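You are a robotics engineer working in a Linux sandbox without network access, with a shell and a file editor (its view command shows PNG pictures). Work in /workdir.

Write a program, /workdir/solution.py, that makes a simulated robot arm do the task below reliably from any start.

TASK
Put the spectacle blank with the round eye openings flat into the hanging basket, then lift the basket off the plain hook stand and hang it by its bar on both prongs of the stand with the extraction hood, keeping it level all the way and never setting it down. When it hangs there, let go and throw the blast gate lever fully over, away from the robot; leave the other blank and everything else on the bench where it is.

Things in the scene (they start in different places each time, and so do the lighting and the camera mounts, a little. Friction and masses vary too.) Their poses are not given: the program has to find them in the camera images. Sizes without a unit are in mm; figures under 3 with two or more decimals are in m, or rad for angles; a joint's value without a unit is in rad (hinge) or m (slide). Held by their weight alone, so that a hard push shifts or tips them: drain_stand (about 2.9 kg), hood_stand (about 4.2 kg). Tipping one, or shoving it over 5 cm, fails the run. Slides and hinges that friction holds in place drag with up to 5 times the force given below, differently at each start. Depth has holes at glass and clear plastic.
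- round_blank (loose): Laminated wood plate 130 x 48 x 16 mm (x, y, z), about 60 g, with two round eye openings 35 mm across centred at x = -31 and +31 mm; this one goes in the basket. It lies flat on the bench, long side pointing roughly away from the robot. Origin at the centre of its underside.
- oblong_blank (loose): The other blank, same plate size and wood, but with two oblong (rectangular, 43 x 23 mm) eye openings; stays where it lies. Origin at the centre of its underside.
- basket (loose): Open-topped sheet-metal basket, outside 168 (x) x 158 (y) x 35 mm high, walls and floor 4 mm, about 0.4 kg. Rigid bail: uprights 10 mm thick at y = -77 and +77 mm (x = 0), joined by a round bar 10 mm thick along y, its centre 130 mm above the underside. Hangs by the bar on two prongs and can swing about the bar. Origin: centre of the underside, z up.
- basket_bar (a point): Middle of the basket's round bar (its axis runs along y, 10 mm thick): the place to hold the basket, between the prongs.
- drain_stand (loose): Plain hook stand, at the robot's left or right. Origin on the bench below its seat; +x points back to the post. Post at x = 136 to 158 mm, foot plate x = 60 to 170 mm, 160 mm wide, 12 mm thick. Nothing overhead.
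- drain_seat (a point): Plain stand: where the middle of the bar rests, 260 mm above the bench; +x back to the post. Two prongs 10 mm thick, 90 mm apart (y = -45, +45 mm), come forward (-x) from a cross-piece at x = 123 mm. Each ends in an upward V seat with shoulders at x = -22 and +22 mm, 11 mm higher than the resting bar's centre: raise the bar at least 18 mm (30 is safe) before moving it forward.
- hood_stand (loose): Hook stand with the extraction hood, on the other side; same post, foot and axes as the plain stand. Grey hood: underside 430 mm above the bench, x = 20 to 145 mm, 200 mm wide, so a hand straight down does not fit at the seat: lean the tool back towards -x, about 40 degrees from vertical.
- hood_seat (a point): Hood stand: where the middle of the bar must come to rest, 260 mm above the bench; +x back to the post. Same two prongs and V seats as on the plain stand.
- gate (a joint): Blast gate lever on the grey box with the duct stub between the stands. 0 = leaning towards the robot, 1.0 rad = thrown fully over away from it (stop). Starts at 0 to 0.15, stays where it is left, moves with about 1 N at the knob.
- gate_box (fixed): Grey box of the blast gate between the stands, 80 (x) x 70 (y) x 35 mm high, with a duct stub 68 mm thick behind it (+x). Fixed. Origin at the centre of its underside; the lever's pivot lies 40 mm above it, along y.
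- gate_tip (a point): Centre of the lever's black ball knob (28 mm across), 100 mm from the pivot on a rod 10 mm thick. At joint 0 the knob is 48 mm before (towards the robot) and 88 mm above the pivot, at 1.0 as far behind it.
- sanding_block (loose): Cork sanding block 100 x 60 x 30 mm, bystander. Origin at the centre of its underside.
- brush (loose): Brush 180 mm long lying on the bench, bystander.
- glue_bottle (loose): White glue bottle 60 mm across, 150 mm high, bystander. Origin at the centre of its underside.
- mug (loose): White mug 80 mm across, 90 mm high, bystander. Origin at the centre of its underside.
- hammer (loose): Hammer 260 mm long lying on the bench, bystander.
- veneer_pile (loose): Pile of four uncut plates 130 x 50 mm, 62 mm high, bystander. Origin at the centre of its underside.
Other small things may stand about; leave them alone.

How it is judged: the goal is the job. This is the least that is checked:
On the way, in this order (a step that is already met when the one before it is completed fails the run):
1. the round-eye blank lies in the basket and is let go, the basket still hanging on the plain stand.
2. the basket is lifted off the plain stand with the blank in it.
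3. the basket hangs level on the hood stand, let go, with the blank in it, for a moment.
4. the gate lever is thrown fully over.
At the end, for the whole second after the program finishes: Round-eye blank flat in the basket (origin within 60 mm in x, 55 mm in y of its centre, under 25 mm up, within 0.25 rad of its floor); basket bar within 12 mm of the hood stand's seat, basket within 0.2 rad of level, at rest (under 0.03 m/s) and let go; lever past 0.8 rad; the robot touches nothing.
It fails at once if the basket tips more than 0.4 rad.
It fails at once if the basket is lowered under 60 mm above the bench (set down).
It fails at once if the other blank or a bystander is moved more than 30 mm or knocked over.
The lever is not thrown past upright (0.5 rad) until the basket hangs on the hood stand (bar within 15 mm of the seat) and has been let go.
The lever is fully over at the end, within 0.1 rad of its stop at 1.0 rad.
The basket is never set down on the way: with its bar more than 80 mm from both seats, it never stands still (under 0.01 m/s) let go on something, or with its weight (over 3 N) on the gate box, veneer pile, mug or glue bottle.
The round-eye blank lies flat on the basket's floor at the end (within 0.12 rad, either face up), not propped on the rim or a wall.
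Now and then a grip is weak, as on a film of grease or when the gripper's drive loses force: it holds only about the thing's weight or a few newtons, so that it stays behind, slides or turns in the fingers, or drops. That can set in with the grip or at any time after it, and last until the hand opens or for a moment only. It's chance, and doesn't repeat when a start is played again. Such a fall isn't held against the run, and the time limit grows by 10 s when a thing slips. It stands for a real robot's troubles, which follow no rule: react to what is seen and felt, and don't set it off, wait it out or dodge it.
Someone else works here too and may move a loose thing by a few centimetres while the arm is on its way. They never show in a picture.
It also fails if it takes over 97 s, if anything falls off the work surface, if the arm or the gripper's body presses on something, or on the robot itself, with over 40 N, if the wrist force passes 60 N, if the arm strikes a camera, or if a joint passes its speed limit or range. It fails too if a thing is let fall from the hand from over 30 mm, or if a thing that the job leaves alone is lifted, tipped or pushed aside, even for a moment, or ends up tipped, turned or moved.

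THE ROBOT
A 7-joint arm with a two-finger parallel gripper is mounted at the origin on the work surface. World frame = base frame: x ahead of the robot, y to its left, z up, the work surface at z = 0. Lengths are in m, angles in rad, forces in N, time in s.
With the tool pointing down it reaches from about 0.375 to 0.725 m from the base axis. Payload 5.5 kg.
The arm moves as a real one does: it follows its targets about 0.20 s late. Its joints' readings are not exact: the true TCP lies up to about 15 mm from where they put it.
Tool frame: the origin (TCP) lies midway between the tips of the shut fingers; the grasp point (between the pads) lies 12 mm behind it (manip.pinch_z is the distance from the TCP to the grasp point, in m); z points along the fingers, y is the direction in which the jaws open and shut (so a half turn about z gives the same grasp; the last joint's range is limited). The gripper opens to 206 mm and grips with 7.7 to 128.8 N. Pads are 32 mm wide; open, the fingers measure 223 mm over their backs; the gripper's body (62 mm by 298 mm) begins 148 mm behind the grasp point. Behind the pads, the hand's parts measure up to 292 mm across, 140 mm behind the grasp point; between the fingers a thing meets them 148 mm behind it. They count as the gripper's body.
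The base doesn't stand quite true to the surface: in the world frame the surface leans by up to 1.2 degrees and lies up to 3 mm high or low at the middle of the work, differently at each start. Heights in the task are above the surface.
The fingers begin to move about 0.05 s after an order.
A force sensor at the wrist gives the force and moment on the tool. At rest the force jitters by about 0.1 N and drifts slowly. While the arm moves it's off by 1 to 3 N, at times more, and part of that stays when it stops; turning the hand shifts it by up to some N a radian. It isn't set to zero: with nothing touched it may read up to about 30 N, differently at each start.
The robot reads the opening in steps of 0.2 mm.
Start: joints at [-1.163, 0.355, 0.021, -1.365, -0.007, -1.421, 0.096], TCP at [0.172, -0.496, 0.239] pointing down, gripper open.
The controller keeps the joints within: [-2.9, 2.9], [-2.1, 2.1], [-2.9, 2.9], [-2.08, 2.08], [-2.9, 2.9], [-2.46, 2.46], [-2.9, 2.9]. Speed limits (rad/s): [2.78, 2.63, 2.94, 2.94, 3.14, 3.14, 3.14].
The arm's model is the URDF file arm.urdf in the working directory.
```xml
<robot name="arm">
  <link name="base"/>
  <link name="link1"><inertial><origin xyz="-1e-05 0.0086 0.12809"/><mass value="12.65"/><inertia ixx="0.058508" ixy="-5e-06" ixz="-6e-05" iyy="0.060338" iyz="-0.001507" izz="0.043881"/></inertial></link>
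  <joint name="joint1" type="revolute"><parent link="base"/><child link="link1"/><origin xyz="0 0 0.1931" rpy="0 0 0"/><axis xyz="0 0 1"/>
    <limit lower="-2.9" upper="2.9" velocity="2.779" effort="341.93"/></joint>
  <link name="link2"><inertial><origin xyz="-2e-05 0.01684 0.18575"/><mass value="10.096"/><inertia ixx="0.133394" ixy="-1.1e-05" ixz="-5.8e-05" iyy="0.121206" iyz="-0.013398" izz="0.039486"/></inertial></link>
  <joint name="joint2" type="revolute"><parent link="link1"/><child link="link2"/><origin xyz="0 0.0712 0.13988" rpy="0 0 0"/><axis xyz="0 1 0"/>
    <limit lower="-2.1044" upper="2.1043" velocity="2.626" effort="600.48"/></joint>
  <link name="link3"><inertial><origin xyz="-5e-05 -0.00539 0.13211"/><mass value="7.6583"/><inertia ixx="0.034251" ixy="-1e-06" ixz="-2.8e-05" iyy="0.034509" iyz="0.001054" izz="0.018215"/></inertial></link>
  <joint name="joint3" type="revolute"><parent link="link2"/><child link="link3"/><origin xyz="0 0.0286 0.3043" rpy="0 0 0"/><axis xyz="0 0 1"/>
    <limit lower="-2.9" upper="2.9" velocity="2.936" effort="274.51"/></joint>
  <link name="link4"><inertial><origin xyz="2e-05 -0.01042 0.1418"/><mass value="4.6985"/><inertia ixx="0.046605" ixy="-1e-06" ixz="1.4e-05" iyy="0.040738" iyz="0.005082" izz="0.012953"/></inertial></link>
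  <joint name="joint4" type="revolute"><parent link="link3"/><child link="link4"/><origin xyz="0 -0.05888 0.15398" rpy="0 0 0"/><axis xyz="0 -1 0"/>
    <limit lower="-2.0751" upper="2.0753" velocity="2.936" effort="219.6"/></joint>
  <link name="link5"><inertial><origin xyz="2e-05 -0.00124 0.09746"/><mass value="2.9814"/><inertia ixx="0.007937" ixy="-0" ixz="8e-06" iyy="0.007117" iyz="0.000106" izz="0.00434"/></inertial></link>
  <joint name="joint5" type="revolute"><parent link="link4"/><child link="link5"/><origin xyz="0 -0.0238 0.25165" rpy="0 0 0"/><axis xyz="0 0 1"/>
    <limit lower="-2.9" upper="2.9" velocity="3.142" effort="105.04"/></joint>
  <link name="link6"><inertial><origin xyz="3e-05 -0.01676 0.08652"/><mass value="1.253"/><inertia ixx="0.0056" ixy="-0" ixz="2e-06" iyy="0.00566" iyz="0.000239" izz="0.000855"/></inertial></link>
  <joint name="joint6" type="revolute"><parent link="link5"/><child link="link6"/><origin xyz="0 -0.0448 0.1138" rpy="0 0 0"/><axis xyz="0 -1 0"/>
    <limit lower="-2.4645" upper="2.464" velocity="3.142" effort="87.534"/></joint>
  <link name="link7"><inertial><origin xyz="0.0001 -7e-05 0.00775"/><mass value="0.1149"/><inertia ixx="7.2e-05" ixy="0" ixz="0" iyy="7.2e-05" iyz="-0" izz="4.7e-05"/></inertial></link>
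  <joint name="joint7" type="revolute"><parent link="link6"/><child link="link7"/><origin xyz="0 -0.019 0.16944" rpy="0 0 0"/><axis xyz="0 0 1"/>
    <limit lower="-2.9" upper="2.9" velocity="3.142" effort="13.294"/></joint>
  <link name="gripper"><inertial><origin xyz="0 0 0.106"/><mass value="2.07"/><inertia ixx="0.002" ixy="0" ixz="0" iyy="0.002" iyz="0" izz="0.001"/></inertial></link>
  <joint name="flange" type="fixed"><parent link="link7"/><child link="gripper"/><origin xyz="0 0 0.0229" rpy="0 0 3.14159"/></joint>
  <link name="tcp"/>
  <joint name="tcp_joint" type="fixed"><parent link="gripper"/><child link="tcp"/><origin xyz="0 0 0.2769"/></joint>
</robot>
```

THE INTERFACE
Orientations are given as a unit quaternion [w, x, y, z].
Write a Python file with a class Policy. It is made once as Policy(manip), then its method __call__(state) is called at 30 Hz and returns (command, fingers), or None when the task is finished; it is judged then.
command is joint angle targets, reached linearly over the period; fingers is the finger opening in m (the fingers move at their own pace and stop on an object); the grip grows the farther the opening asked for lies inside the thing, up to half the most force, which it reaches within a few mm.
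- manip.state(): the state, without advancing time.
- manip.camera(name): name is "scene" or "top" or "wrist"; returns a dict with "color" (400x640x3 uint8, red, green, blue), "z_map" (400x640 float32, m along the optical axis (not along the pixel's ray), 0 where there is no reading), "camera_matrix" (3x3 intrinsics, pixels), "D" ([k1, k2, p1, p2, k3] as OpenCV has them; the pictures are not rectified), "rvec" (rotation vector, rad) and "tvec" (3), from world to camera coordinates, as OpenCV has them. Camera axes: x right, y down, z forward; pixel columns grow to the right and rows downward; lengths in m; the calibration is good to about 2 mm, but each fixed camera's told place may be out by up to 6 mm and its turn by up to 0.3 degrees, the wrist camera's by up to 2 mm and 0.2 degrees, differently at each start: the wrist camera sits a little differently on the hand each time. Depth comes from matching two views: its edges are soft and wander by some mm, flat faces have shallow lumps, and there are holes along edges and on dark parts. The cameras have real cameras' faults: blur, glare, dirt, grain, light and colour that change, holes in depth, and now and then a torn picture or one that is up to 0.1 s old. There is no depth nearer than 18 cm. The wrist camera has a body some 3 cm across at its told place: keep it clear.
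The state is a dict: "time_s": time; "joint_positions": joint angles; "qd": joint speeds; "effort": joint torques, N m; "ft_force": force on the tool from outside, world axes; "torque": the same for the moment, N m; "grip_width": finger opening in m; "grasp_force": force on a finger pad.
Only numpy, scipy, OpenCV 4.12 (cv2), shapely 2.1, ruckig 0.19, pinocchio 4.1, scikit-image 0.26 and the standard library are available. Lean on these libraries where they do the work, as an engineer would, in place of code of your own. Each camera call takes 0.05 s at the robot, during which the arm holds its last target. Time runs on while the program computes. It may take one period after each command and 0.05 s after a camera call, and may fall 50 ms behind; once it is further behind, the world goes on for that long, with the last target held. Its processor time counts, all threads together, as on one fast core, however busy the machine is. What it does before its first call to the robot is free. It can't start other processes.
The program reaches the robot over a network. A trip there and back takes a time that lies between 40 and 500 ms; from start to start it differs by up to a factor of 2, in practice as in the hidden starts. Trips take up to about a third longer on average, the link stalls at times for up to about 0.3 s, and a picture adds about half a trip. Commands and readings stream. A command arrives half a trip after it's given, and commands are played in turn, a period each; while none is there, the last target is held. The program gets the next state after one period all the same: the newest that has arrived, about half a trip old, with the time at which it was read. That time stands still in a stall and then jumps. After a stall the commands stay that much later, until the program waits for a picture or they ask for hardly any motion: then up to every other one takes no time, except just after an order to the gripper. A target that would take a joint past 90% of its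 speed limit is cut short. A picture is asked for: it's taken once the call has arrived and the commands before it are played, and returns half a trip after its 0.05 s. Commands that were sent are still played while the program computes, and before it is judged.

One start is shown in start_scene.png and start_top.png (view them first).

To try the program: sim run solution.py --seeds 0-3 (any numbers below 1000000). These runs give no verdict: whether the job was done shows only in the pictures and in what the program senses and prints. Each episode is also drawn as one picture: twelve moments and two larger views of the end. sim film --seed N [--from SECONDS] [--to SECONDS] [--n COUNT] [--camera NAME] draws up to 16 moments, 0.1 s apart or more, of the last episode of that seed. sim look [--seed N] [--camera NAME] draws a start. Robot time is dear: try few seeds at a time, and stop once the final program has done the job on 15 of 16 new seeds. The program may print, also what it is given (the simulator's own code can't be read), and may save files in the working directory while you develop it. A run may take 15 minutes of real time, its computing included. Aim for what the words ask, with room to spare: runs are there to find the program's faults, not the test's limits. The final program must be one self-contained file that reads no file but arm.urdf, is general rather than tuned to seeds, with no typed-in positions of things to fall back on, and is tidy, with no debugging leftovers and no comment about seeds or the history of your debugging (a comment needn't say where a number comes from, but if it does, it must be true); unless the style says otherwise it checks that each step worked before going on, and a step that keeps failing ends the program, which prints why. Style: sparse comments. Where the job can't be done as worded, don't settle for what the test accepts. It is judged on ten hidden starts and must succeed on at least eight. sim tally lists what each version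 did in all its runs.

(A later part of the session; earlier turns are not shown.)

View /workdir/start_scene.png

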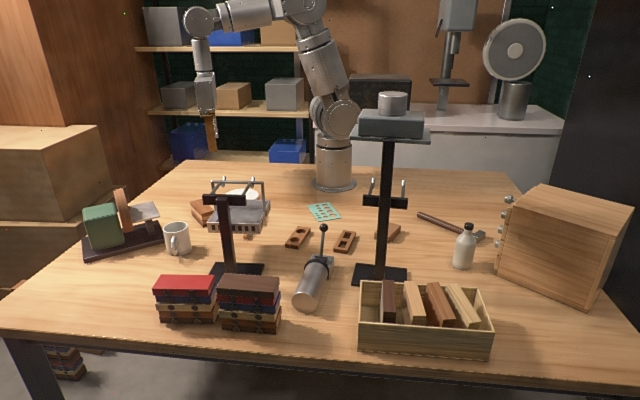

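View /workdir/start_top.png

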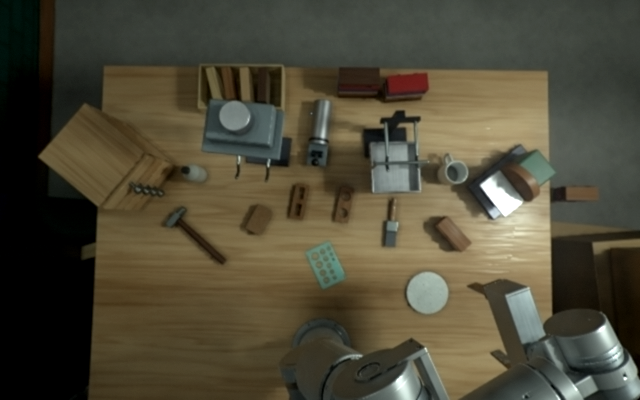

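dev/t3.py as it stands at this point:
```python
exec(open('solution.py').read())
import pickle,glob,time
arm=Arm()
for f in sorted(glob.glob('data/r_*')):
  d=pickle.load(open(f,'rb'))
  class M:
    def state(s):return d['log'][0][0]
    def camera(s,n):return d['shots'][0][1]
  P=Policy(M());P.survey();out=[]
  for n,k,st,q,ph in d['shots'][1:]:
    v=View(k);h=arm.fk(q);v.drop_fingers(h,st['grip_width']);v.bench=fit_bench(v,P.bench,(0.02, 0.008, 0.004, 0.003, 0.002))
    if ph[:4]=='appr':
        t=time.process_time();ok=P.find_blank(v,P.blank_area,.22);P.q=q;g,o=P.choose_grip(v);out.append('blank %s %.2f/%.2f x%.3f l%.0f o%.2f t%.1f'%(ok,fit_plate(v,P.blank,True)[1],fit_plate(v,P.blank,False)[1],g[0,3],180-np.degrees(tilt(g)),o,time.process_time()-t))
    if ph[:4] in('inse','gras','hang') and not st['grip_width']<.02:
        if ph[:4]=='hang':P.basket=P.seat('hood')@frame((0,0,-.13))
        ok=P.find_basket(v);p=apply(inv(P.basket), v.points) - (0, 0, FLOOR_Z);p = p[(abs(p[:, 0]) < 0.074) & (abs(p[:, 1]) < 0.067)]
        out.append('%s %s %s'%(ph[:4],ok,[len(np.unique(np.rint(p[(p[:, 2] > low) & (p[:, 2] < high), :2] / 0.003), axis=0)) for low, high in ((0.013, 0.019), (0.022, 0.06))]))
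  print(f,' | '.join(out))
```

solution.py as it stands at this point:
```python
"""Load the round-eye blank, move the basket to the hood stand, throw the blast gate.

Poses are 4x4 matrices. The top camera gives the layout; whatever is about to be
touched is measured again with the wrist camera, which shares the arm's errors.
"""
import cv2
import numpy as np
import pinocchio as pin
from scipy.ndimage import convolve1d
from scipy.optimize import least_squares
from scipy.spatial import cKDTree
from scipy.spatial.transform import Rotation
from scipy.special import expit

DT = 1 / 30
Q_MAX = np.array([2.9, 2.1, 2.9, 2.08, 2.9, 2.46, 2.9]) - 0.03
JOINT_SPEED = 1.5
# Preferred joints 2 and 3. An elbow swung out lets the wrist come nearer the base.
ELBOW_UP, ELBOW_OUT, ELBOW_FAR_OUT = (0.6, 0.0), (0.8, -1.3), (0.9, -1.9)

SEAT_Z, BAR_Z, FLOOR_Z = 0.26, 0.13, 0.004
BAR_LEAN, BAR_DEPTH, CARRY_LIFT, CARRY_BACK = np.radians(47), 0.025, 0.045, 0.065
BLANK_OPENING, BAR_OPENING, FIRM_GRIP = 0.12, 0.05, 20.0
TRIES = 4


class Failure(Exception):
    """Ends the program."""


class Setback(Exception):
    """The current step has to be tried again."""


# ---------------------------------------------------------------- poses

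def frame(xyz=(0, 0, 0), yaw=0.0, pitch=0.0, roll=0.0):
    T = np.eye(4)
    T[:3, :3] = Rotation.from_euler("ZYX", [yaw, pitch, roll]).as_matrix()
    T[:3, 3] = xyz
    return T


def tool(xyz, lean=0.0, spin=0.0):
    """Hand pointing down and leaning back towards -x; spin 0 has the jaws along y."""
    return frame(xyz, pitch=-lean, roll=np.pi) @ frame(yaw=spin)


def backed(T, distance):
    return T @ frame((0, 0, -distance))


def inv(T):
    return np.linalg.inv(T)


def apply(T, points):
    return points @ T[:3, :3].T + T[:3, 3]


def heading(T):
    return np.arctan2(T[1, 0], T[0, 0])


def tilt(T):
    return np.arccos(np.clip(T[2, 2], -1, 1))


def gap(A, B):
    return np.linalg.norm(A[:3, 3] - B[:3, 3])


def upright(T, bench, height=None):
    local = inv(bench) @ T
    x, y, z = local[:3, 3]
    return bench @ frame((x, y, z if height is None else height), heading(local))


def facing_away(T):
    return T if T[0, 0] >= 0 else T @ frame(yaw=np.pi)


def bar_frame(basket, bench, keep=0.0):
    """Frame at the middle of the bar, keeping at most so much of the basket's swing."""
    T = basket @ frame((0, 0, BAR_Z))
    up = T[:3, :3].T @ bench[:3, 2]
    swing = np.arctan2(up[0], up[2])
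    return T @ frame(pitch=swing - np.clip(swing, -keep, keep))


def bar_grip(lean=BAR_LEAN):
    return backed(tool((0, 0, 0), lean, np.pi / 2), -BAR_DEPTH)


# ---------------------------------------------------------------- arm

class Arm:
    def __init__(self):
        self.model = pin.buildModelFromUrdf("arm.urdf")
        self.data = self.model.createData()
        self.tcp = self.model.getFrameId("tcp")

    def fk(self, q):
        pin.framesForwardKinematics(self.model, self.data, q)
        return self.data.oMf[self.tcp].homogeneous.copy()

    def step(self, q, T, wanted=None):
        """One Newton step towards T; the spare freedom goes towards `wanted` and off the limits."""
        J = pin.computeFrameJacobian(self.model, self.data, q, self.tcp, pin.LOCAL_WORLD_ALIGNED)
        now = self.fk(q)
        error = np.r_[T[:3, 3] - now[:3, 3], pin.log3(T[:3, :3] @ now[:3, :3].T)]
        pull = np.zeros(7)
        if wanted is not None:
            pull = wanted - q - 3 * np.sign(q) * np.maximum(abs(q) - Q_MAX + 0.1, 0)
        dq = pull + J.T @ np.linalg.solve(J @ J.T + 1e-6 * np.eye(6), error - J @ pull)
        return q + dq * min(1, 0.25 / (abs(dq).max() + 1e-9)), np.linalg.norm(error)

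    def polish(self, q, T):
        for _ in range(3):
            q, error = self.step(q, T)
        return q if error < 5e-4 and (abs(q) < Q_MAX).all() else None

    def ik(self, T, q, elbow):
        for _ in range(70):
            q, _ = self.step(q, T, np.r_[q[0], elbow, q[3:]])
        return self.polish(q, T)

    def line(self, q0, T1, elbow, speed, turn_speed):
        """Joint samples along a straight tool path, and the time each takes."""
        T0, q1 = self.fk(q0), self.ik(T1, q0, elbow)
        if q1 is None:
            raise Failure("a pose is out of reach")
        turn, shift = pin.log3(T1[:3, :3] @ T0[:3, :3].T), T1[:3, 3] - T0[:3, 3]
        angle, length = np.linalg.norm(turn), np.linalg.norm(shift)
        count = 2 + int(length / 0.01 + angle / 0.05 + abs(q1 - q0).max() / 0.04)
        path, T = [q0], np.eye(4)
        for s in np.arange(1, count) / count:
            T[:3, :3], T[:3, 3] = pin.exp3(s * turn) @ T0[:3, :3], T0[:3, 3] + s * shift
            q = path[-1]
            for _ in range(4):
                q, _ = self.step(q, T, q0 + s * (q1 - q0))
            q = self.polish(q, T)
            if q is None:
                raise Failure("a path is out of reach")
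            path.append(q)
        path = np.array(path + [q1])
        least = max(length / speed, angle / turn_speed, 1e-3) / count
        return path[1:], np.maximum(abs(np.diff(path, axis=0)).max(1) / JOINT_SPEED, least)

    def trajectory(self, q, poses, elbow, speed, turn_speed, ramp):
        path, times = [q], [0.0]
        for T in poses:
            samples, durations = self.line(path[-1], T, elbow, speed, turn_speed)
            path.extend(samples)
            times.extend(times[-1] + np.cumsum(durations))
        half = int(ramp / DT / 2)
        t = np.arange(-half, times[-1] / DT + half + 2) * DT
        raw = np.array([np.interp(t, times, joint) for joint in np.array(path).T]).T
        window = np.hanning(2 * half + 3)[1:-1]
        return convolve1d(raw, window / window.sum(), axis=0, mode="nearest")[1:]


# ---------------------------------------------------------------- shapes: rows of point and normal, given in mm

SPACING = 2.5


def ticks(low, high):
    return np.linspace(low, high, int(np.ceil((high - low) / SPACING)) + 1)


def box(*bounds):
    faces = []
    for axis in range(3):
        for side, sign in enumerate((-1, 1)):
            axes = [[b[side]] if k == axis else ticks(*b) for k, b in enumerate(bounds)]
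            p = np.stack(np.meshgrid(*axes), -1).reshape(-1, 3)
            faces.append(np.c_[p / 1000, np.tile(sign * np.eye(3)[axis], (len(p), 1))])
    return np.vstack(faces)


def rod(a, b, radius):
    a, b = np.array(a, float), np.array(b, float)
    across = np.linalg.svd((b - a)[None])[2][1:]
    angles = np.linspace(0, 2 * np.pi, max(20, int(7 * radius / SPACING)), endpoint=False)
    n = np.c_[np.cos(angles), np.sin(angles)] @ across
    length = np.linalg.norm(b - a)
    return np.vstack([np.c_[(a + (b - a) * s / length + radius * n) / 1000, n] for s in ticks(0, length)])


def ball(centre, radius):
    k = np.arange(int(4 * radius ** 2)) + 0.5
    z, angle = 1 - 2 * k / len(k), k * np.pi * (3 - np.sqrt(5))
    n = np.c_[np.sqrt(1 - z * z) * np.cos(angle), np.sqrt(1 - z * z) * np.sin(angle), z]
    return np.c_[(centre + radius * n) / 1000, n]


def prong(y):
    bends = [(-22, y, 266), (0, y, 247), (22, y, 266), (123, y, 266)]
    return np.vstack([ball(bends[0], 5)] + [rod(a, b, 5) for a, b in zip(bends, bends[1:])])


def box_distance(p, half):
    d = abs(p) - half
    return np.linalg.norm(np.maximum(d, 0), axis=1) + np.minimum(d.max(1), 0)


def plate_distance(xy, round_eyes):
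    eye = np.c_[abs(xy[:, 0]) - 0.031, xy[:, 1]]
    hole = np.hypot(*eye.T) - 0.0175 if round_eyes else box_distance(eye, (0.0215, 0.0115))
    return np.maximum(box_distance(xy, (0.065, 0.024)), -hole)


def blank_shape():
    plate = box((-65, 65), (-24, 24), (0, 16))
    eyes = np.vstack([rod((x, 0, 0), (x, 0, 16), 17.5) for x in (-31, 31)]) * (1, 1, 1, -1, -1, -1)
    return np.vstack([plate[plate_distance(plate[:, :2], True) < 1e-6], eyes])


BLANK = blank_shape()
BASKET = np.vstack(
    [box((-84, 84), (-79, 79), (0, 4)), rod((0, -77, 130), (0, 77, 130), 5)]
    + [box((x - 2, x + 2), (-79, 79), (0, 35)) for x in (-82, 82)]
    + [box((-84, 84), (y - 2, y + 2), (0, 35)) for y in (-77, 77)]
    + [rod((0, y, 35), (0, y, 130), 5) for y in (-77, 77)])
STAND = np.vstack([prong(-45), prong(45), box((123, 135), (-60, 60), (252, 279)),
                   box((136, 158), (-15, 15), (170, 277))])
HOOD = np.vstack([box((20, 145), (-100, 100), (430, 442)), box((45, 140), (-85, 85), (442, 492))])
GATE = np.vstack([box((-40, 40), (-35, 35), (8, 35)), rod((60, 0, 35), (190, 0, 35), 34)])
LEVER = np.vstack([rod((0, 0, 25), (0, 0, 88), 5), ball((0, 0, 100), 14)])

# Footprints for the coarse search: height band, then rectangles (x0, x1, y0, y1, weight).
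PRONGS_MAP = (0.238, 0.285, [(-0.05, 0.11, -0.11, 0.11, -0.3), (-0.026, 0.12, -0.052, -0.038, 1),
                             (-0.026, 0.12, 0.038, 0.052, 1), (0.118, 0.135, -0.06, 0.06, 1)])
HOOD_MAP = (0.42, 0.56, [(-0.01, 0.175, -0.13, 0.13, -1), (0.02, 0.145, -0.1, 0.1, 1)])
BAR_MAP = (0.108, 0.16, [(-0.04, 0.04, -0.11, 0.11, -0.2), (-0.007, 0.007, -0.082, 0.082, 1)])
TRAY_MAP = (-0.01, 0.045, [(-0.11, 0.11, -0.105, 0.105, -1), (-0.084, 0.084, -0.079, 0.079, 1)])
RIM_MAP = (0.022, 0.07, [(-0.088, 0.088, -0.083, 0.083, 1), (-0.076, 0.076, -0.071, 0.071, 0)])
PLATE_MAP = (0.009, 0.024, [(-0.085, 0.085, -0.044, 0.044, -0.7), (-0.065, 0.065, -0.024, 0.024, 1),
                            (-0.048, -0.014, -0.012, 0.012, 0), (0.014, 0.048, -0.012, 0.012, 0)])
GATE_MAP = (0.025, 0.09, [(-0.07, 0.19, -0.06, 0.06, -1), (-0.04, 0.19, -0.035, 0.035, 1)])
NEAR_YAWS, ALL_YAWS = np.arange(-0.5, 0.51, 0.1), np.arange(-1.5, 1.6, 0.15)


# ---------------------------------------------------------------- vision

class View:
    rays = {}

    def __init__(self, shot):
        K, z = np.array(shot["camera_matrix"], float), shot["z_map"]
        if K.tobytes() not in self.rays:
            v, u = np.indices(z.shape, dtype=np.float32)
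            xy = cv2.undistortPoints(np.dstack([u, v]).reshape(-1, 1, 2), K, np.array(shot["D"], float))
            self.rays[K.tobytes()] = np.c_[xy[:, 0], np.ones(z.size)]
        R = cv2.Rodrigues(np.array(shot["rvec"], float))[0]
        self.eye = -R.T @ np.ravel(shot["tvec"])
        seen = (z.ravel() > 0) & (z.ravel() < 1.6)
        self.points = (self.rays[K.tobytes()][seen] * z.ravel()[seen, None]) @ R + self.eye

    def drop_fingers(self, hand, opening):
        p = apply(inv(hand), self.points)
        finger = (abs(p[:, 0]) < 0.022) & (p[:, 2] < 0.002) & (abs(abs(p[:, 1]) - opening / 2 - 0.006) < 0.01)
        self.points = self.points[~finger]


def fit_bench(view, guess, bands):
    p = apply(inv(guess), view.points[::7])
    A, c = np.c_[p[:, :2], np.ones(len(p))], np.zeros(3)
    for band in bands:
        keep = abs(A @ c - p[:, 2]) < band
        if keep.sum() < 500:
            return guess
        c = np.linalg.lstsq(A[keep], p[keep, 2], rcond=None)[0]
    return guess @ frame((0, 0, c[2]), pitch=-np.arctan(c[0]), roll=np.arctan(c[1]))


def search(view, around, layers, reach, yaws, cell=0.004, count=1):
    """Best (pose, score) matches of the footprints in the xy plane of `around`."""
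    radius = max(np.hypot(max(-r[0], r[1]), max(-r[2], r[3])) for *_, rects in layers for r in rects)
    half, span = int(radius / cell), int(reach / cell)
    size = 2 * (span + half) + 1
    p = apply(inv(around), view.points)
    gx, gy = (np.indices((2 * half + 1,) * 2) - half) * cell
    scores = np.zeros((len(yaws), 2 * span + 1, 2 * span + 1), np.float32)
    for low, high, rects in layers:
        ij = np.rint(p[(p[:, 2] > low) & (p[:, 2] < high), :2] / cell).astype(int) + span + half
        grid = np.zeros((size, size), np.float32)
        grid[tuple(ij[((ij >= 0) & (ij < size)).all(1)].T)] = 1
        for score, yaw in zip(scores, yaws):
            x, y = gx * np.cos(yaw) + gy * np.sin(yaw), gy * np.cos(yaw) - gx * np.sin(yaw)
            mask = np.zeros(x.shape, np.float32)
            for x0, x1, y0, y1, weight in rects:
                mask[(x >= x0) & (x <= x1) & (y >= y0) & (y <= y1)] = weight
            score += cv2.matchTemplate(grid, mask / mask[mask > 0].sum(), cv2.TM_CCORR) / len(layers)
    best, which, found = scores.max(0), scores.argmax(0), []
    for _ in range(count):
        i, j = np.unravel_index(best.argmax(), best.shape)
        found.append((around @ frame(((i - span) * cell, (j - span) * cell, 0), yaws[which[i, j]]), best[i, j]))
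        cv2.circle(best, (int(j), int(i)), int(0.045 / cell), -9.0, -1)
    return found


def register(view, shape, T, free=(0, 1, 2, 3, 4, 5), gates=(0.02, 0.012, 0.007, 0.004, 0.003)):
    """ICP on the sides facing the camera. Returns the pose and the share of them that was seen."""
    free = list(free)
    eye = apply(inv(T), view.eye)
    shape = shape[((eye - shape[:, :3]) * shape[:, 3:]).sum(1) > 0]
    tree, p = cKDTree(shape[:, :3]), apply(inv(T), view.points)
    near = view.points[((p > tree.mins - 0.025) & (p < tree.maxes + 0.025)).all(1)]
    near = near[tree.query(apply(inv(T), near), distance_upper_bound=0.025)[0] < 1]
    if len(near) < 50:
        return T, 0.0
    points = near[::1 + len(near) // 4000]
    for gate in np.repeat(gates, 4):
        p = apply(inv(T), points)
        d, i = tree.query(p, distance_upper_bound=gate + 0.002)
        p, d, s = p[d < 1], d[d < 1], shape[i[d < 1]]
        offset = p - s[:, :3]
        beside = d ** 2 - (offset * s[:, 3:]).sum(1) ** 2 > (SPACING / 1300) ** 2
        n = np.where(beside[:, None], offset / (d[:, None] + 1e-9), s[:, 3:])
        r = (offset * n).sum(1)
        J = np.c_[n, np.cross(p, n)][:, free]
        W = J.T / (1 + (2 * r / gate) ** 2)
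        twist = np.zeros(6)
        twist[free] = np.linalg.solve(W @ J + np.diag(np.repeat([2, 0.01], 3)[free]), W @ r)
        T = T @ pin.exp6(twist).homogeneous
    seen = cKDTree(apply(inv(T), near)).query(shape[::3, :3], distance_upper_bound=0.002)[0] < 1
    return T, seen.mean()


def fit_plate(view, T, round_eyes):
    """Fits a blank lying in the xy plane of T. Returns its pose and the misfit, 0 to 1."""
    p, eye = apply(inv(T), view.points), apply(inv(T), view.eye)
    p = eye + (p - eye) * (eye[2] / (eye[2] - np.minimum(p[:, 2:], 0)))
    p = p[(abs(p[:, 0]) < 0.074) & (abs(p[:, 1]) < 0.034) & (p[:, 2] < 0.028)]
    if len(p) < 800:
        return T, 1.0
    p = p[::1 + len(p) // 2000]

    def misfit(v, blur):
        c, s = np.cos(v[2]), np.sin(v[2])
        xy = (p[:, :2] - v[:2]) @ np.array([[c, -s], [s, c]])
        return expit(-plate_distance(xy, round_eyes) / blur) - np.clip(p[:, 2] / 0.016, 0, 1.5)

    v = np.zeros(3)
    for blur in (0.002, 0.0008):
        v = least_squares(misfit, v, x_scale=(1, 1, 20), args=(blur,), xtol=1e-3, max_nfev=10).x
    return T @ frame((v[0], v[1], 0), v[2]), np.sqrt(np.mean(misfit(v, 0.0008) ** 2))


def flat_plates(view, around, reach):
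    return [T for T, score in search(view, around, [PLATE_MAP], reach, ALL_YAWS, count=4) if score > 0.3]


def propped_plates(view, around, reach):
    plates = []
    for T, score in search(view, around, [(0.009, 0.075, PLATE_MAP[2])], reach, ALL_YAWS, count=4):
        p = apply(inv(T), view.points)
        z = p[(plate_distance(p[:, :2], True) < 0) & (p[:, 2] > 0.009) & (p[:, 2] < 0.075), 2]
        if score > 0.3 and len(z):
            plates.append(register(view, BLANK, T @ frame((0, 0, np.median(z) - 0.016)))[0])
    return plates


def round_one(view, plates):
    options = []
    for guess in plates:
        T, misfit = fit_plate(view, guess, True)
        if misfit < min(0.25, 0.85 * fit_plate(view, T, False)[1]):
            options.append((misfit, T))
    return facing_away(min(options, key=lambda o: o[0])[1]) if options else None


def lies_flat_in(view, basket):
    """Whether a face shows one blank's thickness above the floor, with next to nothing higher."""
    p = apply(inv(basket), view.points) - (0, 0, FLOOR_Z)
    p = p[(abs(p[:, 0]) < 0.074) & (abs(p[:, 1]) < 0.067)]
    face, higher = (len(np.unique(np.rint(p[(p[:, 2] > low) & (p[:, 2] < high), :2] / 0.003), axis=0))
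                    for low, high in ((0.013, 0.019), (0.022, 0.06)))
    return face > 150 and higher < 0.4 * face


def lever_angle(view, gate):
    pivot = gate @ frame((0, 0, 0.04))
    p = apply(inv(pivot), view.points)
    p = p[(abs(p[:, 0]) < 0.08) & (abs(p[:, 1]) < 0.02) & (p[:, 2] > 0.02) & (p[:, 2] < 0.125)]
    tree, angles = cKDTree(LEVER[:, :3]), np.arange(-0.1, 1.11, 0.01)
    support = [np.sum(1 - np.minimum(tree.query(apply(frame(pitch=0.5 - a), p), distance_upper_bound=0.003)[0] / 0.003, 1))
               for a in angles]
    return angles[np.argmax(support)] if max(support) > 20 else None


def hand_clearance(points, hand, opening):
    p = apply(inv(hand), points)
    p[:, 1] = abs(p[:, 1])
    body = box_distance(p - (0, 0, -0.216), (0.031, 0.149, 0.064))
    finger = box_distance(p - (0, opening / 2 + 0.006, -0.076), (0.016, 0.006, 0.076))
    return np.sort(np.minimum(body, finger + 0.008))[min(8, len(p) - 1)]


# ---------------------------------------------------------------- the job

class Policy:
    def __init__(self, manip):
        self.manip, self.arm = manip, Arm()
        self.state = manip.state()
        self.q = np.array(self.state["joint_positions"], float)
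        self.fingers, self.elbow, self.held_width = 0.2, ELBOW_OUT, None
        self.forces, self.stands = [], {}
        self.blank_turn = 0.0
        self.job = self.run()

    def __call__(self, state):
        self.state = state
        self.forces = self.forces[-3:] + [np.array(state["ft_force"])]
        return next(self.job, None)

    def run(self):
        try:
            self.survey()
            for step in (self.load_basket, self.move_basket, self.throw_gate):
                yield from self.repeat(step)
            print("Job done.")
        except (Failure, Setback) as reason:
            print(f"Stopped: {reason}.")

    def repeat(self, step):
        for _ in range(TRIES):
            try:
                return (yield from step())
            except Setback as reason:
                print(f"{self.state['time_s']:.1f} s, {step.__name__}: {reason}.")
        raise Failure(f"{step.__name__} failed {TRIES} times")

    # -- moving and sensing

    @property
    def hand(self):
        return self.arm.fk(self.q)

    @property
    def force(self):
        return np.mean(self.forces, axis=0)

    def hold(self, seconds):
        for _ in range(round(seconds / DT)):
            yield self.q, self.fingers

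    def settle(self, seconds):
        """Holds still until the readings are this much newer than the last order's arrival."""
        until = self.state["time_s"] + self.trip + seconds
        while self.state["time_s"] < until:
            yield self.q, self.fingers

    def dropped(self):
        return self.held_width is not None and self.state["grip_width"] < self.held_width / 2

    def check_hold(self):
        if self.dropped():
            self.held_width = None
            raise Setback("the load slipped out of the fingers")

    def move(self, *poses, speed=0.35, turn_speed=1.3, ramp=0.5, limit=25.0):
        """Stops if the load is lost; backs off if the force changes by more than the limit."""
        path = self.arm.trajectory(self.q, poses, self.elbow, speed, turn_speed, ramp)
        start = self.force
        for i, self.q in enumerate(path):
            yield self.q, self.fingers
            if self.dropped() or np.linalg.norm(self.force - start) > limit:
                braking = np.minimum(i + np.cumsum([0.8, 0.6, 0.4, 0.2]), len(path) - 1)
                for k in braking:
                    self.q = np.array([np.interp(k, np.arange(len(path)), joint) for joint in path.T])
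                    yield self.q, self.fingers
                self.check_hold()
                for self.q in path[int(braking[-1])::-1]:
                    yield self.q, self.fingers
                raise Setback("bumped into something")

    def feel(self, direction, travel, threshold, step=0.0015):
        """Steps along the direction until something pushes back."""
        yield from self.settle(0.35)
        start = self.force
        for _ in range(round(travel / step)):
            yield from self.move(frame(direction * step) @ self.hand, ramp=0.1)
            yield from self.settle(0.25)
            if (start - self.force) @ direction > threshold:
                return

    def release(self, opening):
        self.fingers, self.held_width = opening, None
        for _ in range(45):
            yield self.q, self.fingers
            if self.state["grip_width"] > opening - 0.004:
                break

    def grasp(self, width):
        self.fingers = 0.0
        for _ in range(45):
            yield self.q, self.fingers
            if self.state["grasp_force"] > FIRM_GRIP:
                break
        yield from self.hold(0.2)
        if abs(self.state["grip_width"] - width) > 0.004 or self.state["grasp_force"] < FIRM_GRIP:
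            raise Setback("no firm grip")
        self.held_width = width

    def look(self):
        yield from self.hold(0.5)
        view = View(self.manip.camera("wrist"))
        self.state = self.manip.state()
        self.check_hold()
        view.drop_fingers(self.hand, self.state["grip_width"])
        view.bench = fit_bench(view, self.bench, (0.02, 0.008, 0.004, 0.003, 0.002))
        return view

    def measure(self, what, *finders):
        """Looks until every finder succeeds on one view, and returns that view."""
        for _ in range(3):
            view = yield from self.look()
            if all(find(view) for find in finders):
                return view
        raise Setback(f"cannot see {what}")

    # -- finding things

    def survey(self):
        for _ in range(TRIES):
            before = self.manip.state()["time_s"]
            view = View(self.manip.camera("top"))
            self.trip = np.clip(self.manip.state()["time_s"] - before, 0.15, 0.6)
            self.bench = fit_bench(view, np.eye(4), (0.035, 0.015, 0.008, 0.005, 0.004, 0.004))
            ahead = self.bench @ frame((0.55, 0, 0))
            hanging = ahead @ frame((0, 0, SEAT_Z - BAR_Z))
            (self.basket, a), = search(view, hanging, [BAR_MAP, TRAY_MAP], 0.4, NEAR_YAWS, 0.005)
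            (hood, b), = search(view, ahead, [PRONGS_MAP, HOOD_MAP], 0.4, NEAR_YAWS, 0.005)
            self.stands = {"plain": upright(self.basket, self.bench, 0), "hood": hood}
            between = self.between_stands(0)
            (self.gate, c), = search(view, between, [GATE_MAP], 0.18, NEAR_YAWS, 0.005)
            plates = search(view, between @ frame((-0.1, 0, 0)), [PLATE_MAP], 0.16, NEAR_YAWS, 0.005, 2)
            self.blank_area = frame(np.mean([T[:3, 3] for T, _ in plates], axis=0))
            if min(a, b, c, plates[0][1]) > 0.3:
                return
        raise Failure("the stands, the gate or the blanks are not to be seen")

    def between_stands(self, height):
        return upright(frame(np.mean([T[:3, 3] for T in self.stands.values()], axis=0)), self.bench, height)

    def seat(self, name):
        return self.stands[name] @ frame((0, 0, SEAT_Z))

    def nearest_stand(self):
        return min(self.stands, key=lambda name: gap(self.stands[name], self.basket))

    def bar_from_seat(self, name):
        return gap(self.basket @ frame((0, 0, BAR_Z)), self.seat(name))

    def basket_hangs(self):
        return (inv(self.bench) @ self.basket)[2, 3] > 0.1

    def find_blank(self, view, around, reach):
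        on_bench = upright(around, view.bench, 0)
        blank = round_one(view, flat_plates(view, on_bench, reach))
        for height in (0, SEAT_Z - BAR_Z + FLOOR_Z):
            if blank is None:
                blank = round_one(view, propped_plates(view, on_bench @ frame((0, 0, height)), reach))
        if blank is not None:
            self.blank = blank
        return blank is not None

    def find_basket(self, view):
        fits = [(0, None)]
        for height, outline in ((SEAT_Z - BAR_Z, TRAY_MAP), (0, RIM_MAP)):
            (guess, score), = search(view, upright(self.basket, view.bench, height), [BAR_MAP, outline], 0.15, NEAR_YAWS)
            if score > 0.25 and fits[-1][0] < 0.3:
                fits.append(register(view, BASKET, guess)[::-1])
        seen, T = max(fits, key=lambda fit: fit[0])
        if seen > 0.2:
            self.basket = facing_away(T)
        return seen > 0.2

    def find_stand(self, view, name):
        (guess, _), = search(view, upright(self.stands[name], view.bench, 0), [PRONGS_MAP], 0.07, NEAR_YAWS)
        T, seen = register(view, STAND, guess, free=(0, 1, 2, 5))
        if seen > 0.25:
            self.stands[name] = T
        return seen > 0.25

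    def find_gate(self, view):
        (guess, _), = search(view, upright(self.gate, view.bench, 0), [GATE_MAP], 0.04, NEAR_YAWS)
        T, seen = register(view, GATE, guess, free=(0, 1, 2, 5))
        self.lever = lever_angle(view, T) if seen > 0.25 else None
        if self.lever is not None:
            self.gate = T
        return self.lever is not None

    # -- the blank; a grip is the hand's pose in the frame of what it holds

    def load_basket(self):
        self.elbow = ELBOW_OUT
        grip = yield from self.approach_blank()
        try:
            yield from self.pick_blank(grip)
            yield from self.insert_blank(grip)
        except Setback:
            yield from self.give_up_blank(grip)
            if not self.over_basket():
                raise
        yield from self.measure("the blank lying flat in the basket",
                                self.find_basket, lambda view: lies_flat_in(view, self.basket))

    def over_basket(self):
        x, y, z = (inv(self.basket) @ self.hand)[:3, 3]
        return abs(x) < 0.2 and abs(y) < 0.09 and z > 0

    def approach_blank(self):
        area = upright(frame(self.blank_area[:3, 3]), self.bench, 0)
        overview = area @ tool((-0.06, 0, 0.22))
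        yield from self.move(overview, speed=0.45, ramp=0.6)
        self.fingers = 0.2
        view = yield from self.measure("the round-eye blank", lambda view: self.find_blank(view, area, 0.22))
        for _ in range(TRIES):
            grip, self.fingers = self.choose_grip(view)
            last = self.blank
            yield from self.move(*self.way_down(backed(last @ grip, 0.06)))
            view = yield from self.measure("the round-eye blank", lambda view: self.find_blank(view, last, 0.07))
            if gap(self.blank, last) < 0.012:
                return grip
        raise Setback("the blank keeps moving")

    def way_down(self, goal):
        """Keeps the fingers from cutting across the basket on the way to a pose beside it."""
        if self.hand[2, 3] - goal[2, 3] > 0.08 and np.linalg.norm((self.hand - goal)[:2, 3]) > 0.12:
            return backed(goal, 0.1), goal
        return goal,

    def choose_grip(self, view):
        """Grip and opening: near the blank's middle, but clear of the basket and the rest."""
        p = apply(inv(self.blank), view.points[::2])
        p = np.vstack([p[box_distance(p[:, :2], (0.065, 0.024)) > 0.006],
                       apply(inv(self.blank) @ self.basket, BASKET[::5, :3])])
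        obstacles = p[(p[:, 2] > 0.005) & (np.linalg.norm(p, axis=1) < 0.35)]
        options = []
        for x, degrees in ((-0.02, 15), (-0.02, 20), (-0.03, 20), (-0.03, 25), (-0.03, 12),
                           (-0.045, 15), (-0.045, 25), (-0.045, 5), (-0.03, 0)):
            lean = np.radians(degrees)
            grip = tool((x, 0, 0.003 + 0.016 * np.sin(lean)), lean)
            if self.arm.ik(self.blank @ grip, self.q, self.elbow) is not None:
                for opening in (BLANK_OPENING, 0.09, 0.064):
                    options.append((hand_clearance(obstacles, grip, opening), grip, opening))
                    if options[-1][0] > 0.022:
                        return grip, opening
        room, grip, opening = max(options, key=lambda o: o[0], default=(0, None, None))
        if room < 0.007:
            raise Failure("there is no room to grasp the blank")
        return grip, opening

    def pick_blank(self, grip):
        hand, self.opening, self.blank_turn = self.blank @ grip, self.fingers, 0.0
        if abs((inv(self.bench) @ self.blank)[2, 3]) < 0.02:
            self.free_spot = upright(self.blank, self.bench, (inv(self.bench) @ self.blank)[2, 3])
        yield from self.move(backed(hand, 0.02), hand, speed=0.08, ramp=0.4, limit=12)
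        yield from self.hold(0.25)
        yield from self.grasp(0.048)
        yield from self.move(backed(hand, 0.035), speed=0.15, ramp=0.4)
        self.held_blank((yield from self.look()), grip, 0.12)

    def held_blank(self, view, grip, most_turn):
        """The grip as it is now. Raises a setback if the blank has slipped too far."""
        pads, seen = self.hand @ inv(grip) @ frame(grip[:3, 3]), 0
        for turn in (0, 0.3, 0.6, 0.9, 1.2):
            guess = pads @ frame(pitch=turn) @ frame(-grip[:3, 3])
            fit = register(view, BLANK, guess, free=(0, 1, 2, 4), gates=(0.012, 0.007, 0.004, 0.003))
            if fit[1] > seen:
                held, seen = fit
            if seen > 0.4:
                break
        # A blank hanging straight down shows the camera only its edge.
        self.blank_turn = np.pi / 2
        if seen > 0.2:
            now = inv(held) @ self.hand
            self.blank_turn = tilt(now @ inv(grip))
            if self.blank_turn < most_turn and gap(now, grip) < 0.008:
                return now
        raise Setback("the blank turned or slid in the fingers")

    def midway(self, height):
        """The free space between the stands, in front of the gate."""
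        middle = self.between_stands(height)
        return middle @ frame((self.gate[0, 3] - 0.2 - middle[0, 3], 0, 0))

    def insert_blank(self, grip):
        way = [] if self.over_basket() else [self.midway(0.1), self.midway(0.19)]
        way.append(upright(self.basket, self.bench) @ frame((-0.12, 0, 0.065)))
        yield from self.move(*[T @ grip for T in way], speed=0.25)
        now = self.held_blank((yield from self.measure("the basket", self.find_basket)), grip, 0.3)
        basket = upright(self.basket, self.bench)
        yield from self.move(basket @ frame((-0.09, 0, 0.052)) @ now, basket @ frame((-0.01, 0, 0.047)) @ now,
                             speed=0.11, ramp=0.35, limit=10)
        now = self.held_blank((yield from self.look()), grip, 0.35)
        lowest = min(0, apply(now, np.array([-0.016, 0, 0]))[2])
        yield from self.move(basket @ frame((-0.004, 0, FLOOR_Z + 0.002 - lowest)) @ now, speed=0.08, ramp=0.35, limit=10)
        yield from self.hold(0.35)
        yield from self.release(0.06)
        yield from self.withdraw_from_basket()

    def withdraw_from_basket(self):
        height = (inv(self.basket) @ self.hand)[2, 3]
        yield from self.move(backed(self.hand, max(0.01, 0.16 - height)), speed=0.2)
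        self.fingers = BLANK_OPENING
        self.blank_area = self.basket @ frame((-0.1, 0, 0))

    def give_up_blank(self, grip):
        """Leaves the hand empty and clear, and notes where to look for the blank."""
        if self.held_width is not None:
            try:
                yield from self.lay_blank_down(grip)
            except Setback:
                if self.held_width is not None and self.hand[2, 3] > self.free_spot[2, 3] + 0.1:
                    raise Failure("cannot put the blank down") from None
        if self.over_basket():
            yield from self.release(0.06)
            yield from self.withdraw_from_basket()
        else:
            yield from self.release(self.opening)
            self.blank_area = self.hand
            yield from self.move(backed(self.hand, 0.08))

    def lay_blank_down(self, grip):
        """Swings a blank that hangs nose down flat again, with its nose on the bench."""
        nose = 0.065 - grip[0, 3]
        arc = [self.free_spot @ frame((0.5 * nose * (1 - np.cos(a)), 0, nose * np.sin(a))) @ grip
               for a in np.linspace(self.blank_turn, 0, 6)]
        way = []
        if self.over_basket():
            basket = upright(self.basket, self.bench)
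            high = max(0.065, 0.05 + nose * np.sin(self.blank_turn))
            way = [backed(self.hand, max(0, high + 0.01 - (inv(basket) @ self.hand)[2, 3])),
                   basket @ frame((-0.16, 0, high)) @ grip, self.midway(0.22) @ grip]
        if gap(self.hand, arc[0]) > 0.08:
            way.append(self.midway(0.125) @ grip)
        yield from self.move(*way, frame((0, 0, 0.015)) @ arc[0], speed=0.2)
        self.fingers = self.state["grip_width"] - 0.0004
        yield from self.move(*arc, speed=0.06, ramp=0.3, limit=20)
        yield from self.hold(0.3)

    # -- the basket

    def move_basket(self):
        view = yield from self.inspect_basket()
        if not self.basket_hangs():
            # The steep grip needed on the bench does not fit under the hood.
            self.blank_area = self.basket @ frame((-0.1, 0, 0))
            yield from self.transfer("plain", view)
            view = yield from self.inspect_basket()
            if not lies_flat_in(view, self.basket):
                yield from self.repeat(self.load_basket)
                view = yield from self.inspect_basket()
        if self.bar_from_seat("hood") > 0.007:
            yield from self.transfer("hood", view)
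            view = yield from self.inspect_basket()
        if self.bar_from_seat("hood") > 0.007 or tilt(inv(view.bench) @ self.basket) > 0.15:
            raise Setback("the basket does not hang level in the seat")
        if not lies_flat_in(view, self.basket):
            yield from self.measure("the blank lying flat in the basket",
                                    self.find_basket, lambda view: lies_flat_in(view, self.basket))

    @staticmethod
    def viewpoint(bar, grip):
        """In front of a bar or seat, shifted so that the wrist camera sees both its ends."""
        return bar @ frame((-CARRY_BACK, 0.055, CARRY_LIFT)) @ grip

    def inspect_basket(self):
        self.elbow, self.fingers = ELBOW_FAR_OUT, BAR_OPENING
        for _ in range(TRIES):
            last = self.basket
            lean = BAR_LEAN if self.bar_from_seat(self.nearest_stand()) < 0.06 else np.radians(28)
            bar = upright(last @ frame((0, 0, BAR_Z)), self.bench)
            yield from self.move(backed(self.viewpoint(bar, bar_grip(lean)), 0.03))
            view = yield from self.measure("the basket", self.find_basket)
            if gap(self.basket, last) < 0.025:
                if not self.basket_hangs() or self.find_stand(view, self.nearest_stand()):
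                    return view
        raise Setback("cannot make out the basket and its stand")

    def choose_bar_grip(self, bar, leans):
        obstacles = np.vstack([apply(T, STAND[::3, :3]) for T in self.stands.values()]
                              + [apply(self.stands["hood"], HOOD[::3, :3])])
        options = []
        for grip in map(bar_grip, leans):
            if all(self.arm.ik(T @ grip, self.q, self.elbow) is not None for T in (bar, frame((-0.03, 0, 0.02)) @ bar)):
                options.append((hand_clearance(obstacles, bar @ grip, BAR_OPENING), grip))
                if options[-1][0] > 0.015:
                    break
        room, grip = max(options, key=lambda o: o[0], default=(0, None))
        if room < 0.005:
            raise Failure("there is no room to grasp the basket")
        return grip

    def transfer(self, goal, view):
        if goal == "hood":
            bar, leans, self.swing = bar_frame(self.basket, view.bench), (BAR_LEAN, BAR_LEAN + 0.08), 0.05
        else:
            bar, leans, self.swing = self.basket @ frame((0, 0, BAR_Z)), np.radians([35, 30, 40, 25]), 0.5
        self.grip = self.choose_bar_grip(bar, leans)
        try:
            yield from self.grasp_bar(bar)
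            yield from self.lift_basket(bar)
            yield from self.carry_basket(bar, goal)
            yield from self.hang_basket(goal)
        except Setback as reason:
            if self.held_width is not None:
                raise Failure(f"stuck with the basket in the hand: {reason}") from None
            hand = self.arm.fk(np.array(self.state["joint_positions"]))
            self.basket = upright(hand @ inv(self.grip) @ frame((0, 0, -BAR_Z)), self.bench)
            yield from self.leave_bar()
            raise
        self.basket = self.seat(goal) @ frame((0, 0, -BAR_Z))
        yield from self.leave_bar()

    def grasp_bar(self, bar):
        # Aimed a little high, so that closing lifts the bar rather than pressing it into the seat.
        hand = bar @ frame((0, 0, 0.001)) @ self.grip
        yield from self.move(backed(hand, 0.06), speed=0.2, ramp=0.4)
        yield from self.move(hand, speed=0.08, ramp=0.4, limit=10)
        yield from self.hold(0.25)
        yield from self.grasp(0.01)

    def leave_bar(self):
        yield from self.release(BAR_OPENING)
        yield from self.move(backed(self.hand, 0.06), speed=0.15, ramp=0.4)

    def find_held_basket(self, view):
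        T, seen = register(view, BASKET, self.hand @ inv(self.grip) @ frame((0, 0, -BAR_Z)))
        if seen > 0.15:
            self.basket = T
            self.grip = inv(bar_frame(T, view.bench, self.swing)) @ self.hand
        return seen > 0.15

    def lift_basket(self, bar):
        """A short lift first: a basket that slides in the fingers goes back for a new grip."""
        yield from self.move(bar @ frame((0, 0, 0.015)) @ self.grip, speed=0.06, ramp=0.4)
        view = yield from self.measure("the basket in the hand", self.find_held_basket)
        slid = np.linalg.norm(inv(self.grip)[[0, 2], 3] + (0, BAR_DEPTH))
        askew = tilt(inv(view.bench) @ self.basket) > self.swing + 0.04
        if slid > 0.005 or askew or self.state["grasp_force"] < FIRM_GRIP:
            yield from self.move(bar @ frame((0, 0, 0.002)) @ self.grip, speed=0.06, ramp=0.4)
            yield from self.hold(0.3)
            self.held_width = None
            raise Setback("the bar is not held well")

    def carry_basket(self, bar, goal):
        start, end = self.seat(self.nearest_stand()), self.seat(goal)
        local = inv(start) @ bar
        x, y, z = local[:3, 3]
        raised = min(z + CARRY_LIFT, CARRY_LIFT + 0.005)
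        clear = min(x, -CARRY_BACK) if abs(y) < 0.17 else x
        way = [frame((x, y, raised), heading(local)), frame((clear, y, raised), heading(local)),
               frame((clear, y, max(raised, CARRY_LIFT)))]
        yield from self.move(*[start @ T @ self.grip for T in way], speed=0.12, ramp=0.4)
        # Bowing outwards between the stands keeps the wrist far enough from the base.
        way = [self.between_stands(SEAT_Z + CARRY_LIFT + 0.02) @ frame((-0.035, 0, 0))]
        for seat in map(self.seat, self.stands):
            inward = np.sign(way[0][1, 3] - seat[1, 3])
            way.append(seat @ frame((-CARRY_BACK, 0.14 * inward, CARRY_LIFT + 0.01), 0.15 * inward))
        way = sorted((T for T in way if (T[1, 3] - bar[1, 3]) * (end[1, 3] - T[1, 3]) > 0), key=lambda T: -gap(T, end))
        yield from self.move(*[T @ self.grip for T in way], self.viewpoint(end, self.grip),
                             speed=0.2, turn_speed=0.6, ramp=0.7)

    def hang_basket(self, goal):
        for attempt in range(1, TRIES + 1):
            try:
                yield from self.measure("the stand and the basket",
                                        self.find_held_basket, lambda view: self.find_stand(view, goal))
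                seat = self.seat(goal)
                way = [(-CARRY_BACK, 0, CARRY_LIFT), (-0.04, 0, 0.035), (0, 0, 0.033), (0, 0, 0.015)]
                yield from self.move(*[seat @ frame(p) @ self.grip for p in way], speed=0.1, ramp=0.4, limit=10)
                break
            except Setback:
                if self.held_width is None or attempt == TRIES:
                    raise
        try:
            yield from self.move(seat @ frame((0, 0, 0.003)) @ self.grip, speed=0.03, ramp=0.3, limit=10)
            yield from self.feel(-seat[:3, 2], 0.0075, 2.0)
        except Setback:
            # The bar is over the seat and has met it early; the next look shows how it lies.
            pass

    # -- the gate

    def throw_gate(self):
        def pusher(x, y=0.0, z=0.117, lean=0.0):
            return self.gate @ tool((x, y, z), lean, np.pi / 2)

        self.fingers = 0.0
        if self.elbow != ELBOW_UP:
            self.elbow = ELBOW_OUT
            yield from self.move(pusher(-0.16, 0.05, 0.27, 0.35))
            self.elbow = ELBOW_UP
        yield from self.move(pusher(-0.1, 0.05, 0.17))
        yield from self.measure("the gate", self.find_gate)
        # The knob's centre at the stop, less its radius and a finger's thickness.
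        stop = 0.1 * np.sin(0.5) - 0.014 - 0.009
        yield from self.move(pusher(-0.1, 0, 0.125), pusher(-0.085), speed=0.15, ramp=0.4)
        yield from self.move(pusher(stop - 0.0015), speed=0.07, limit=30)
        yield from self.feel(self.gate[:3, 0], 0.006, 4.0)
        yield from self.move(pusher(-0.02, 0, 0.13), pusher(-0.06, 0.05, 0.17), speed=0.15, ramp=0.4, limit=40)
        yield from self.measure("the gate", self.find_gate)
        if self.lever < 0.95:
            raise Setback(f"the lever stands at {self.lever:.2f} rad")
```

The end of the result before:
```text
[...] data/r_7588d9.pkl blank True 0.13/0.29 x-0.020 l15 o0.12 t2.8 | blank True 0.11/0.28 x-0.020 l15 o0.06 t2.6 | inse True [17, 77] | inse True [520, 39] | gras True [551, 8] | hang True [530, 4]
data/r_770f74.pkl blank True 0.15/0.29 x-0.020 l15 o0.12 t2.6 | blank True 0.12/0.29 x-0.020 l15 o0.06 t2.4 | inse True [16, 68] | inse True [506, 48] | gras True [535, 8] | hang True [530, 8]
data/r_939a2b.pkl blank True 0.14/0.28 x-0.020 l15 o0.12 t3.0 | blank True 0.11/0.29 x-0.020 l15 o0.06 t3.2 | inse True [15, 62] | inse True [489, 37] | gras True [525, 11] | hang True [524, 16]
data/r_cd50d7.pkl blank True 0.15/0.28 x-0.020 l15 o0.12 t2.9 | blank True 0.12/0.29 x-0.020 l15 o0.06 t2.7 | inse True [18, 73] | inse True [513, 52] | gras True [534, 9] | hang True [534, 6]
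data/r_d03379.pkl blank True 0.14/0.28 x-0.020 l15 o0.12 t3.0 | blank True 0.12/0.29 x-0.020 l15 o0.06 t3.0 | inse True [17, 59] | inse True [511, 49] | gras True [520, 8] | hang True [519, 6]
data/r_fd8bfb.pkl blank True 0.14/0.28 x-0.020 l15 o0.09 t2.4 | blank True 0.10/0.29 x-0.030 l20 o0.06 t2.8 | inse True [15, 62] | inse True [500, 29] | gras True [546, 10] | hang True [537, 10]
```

```bash
cd /workdir; python - <<'E'
s=open('solution.py').read()
def rep(a,b):
    global s
    assert s.count(a)==1,(a,s.count(a));s=s.replace(a,b)
def between(a,b,new):
    global s
    i=s.index(a);j=s.index(b,i) if b else len(s);s=s[:i]+new+s[j:]
between("class View:","def fit_bench",'''class View:
    """A picture's depth as world points, without the pixels that the `hidden` convex bodies cover."""
    rays = {}

    def __init__(self, shot, hidden=()):
        K, D, rvec, tvec = (np.array(shot[key], float) for key in ("camera_matrix", "D", "rvec", "tvec"))
        z = shot["z_map"].copy()
        if K.tobytes() not in self.rays:
            v, u = np.indices(z.shape, dtype=np.float32)
            xy = cv2.undistortPoints(np.dstack([u, v]).reshape(-1, 1, 2), K, D)
            self.rays[K.tobytes()] = np.c_[xy[:, 0], np.ones(z.size)]
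        for corners in hidden:
            pixels = cv2.projectPoints(corners, rvec, tvec, K, D)[0]
            cv2.fillConvexPoly(z, cv2.convexHull(np.rint(pixels).astype(np.int32)), 0)
        R, z = cv2.Rodrigues(rvec)[0], z.ravel()
        seen = (z > 0) & (z < 1.6)
        self.eye = -R.T @ tvec.ravel()
        self.points = (self.rays[K.tobytes()][seen] * z[seen, None]) @ R + self.eye


def finger_corners(hand, opening):
    corners = np.array([(x, opening / 2 + y, z) for x in (-0.021, 0.021) for y in (-0.005, 0.017) for z in (-0.1, 0.003)])
    return [apply(hand, corners * (1, side, 1)) for side in (-1, 1)]


''')
rep('''        view = View(self.manip.camera("wrist"))
''','''        shot = self.manip.camera("wrist")
''')
rep('''        view.drop_fingers(self.hand, self.state["grip_width"])
''','''        view = View(shot, finger_corners(self.hand, self.state["grip_width"]))
''')
between("    def way_down","    def choose_grip","")
rep("*self.way_down(backed(last @ grip, 0.06))","backed(last @ grip, 0.06)")
rep('''        overview = area @ tool((-0.06, 0, 0.22))
        yield from self.move(overview, speed=0.45, ramp=0.6)
        self.fingers = 0.2
''','''        yield from self.move(area @ tool((-0.075, 0, 0.21)), speed=0.45, ramp=0.6)
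''')
rep('self.fingers = self.state["grip_width"] - 0.0004','self.fingers = 0.0473')
rep('''            hand = self.arm.fk(np.array(self.state["joint_positions"]))
            self.basket = upright(hand @ inv(self.grip) @ frame((0, 0, -BAR_Z)), self.bench)
''','''            if self.state["grip_width"] < 0.005:
                hand = self.arm.fk(np.array(self.state["joint_positions"]))
                self.basket = upright(hand @ inv(self.grip) @ frame((0, 0, -BAR_Z)), self.bench)
''')
rep('''        view = yield from self.measure("the basket in the hand", self.find_held_basket)
''','''        view = yield from self.look()
        seen = self.find_held_basket(view)
''')
rep("if slid > 0.005 or askew","if not seen or slid > 0.005 or askew")
open('solution.py','w').write(s)
E
sed -i 's/v=View(k);h=arm.fk(q);v.drop_fingers(h,st\[.grip_width.\]);/h=arm.fk(q);v=View(k,finger_corners(h,st["grip_width"]));/' dev/t3.py dev/t2.py
OMP_NUM_THREADS=1 OPENBLAS_NUM_THREADS=1 python dev/t3.py
cat > dev/fault.py <<'E'
_W=Policy
class Policy(_W):
    t0=None;done=False
    def __call__(s,st):
        r=_W.__call__(s,st);ph,delay,opening,dur=FAULT
        if r is None or s.done: return r
        if s.t0 is None and s.phase==ph and s.held_width: s.t0=st['time_s']
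        if s.t0 is not None and st['time_s']>s.t0+delay:
            if st['time_s']>s.t0+delay+dur or s.held_width is None: s.done=True;print('fault over',st['time_s'],st['grip_width'],st['grasp_force'])
            else: return r[0],opening
        return r
E
cat > dev/f.sh <<'E'
cd /workdir; (cat solution.py dev/wrap.py dev/fault.py; echo "FAULT=$2") > dev/runf.py; sim run dev/runf.py --seeds $1
E
bash dev/f.sh 10 "('pick_blank',0,.04795,9)"; bash dev/f.sh 11 "('carry_basket',1.9,.02,.4)"
```

```text
data/r_1d44e1.pkl blank True 0.13/0.28 x-0.020 l20 o0.12 t0.9 | blank True 0.12/0.29 x-0.030 l25 o0.12 t1.1 | blank True 0.13/0.30 x-0.030 l25 o0.12 t1.0 | inse True [12, 65] | inse True [452, 29] | gras True [517, 6] | hang True [520, 9]
data/r_449018.pkl blank True 0.13/0.29 x-0.020 l15 o0.12 t0.9 | blank True 0.13/0.29 x-0.020 l15 o0.12 t1.0 | inse True [14, 57] | inse True [494, 47] | gras True [534, 16] | hang True [534, 12]
data/r_7588d9.pkl blank True 0.13/0.29 x-0.020 l15 o0.12 t0.9 | blank True 0.11/0.28 x-0.020 l15 o0.12 t1.0 | inse True [17, 77] | inse True [520, 39] | gras True [551, 8] | hang True [529, 4]
data/r_770f74.pkl blank True 0.15/0.29 x-0.020 l15 o0.12 t0.9 | blank True 0.12/0.29 x-0.020 l15 o0.12 t1.0 | inse True [16, 68] | inse True [505, 48] | gras True [534, 8] | hang True [534, 8]
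data/r_939a2b.pkl blank True 0.14/0.28 x-0.020 l15 o0.12 t0.9 | blank True 0.11/0.29 x-0.020 l15 o0.12 t0.9 | inse True [15, 62] | inse True [488, 37] | gras True [523, 9] | hang True [527, 12]
data/r_cd50d7.pkl blank True 0.15/0.28 x-0.020 l15 o0.12 t0.9 | blank True 0.12/0.29 x-0.020 l15 o0.12 t0.9 | inse True [18, 73] | inse True [512, 52] | gras True [533, 7] | hang True [536, 6]
data/r_d03379.pkl blank True 0.14/0.28 x-0.020 l15 o0.12 t0.8 | blank True 0.12/0.29 x-0.020 l15 o0.12 t1.0 | inse True [17, 59] | inse True [511, 49] | gras True [521, 8] | hang True [517, 5]
data/r_fd8bfb.pkl blank True 0.13/0.28 x-0.020 l15 o0.12 t0.9 | blank True 0.10/0.29 x-0.020 l15 o0.12 t1.0 | inse True [15, 62] | inse True [500, 29] | gras True [549, 10] | hang True [534, 9]
seed 10: ran (48.0 s, 1.38 s of it while the program computed)
  peaks (forces smoothed over 0.04 s; joint_speed as a share of its limit): {'wrist_N': 17.96, 'joint_speed': 0.54}
  printed:
    fault over 15.4583 0.04807 6.890969462692738
    Job done.
    approach_blank@0.0 pick_blank@5.3 insert_blank@9.0 inspect_basket@17.6 grasp_bar@20.2 lift_basket@23.3 carry_basket@24.6 hang_basket@29.3 inspect_basket@35.5 throw_gate@36.9
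    lever 0.9899999999999994 bar [-0.0314  1.6436  0.6595]
    data/r_52499b.pkl
seed 10 drawn, picture: /workdir/pics/film_23_10.png
1 run
seed 11: ran (49.39 s, 1.48 s of it while the program computed)
  peaks (forces smoothed over 0.04 s; joint_speed as a share of its limit): {'wrist_N': 19.7, 'joint_speed': 0.54}
  printed:
    fault over 26.775 0.019855 2.427939958870411
    Job done.
    approach_blank@0.0 pick_blank@5.2 insert_blank@9.0 inspect_basket@17.8 grasp_bar@20.3 lift_basket@23.3 carry_basket@24.7 hang_basket@29.7 inspect_basket@36.0 throw_gate@37.4
    lever 0.9999999999999994 bar [0.067  0.4254 0.7683]
    data/r_e4f902.pkl
seed 11 drawn, picture: /workdir/pics/film_24_11.png
1 run
```

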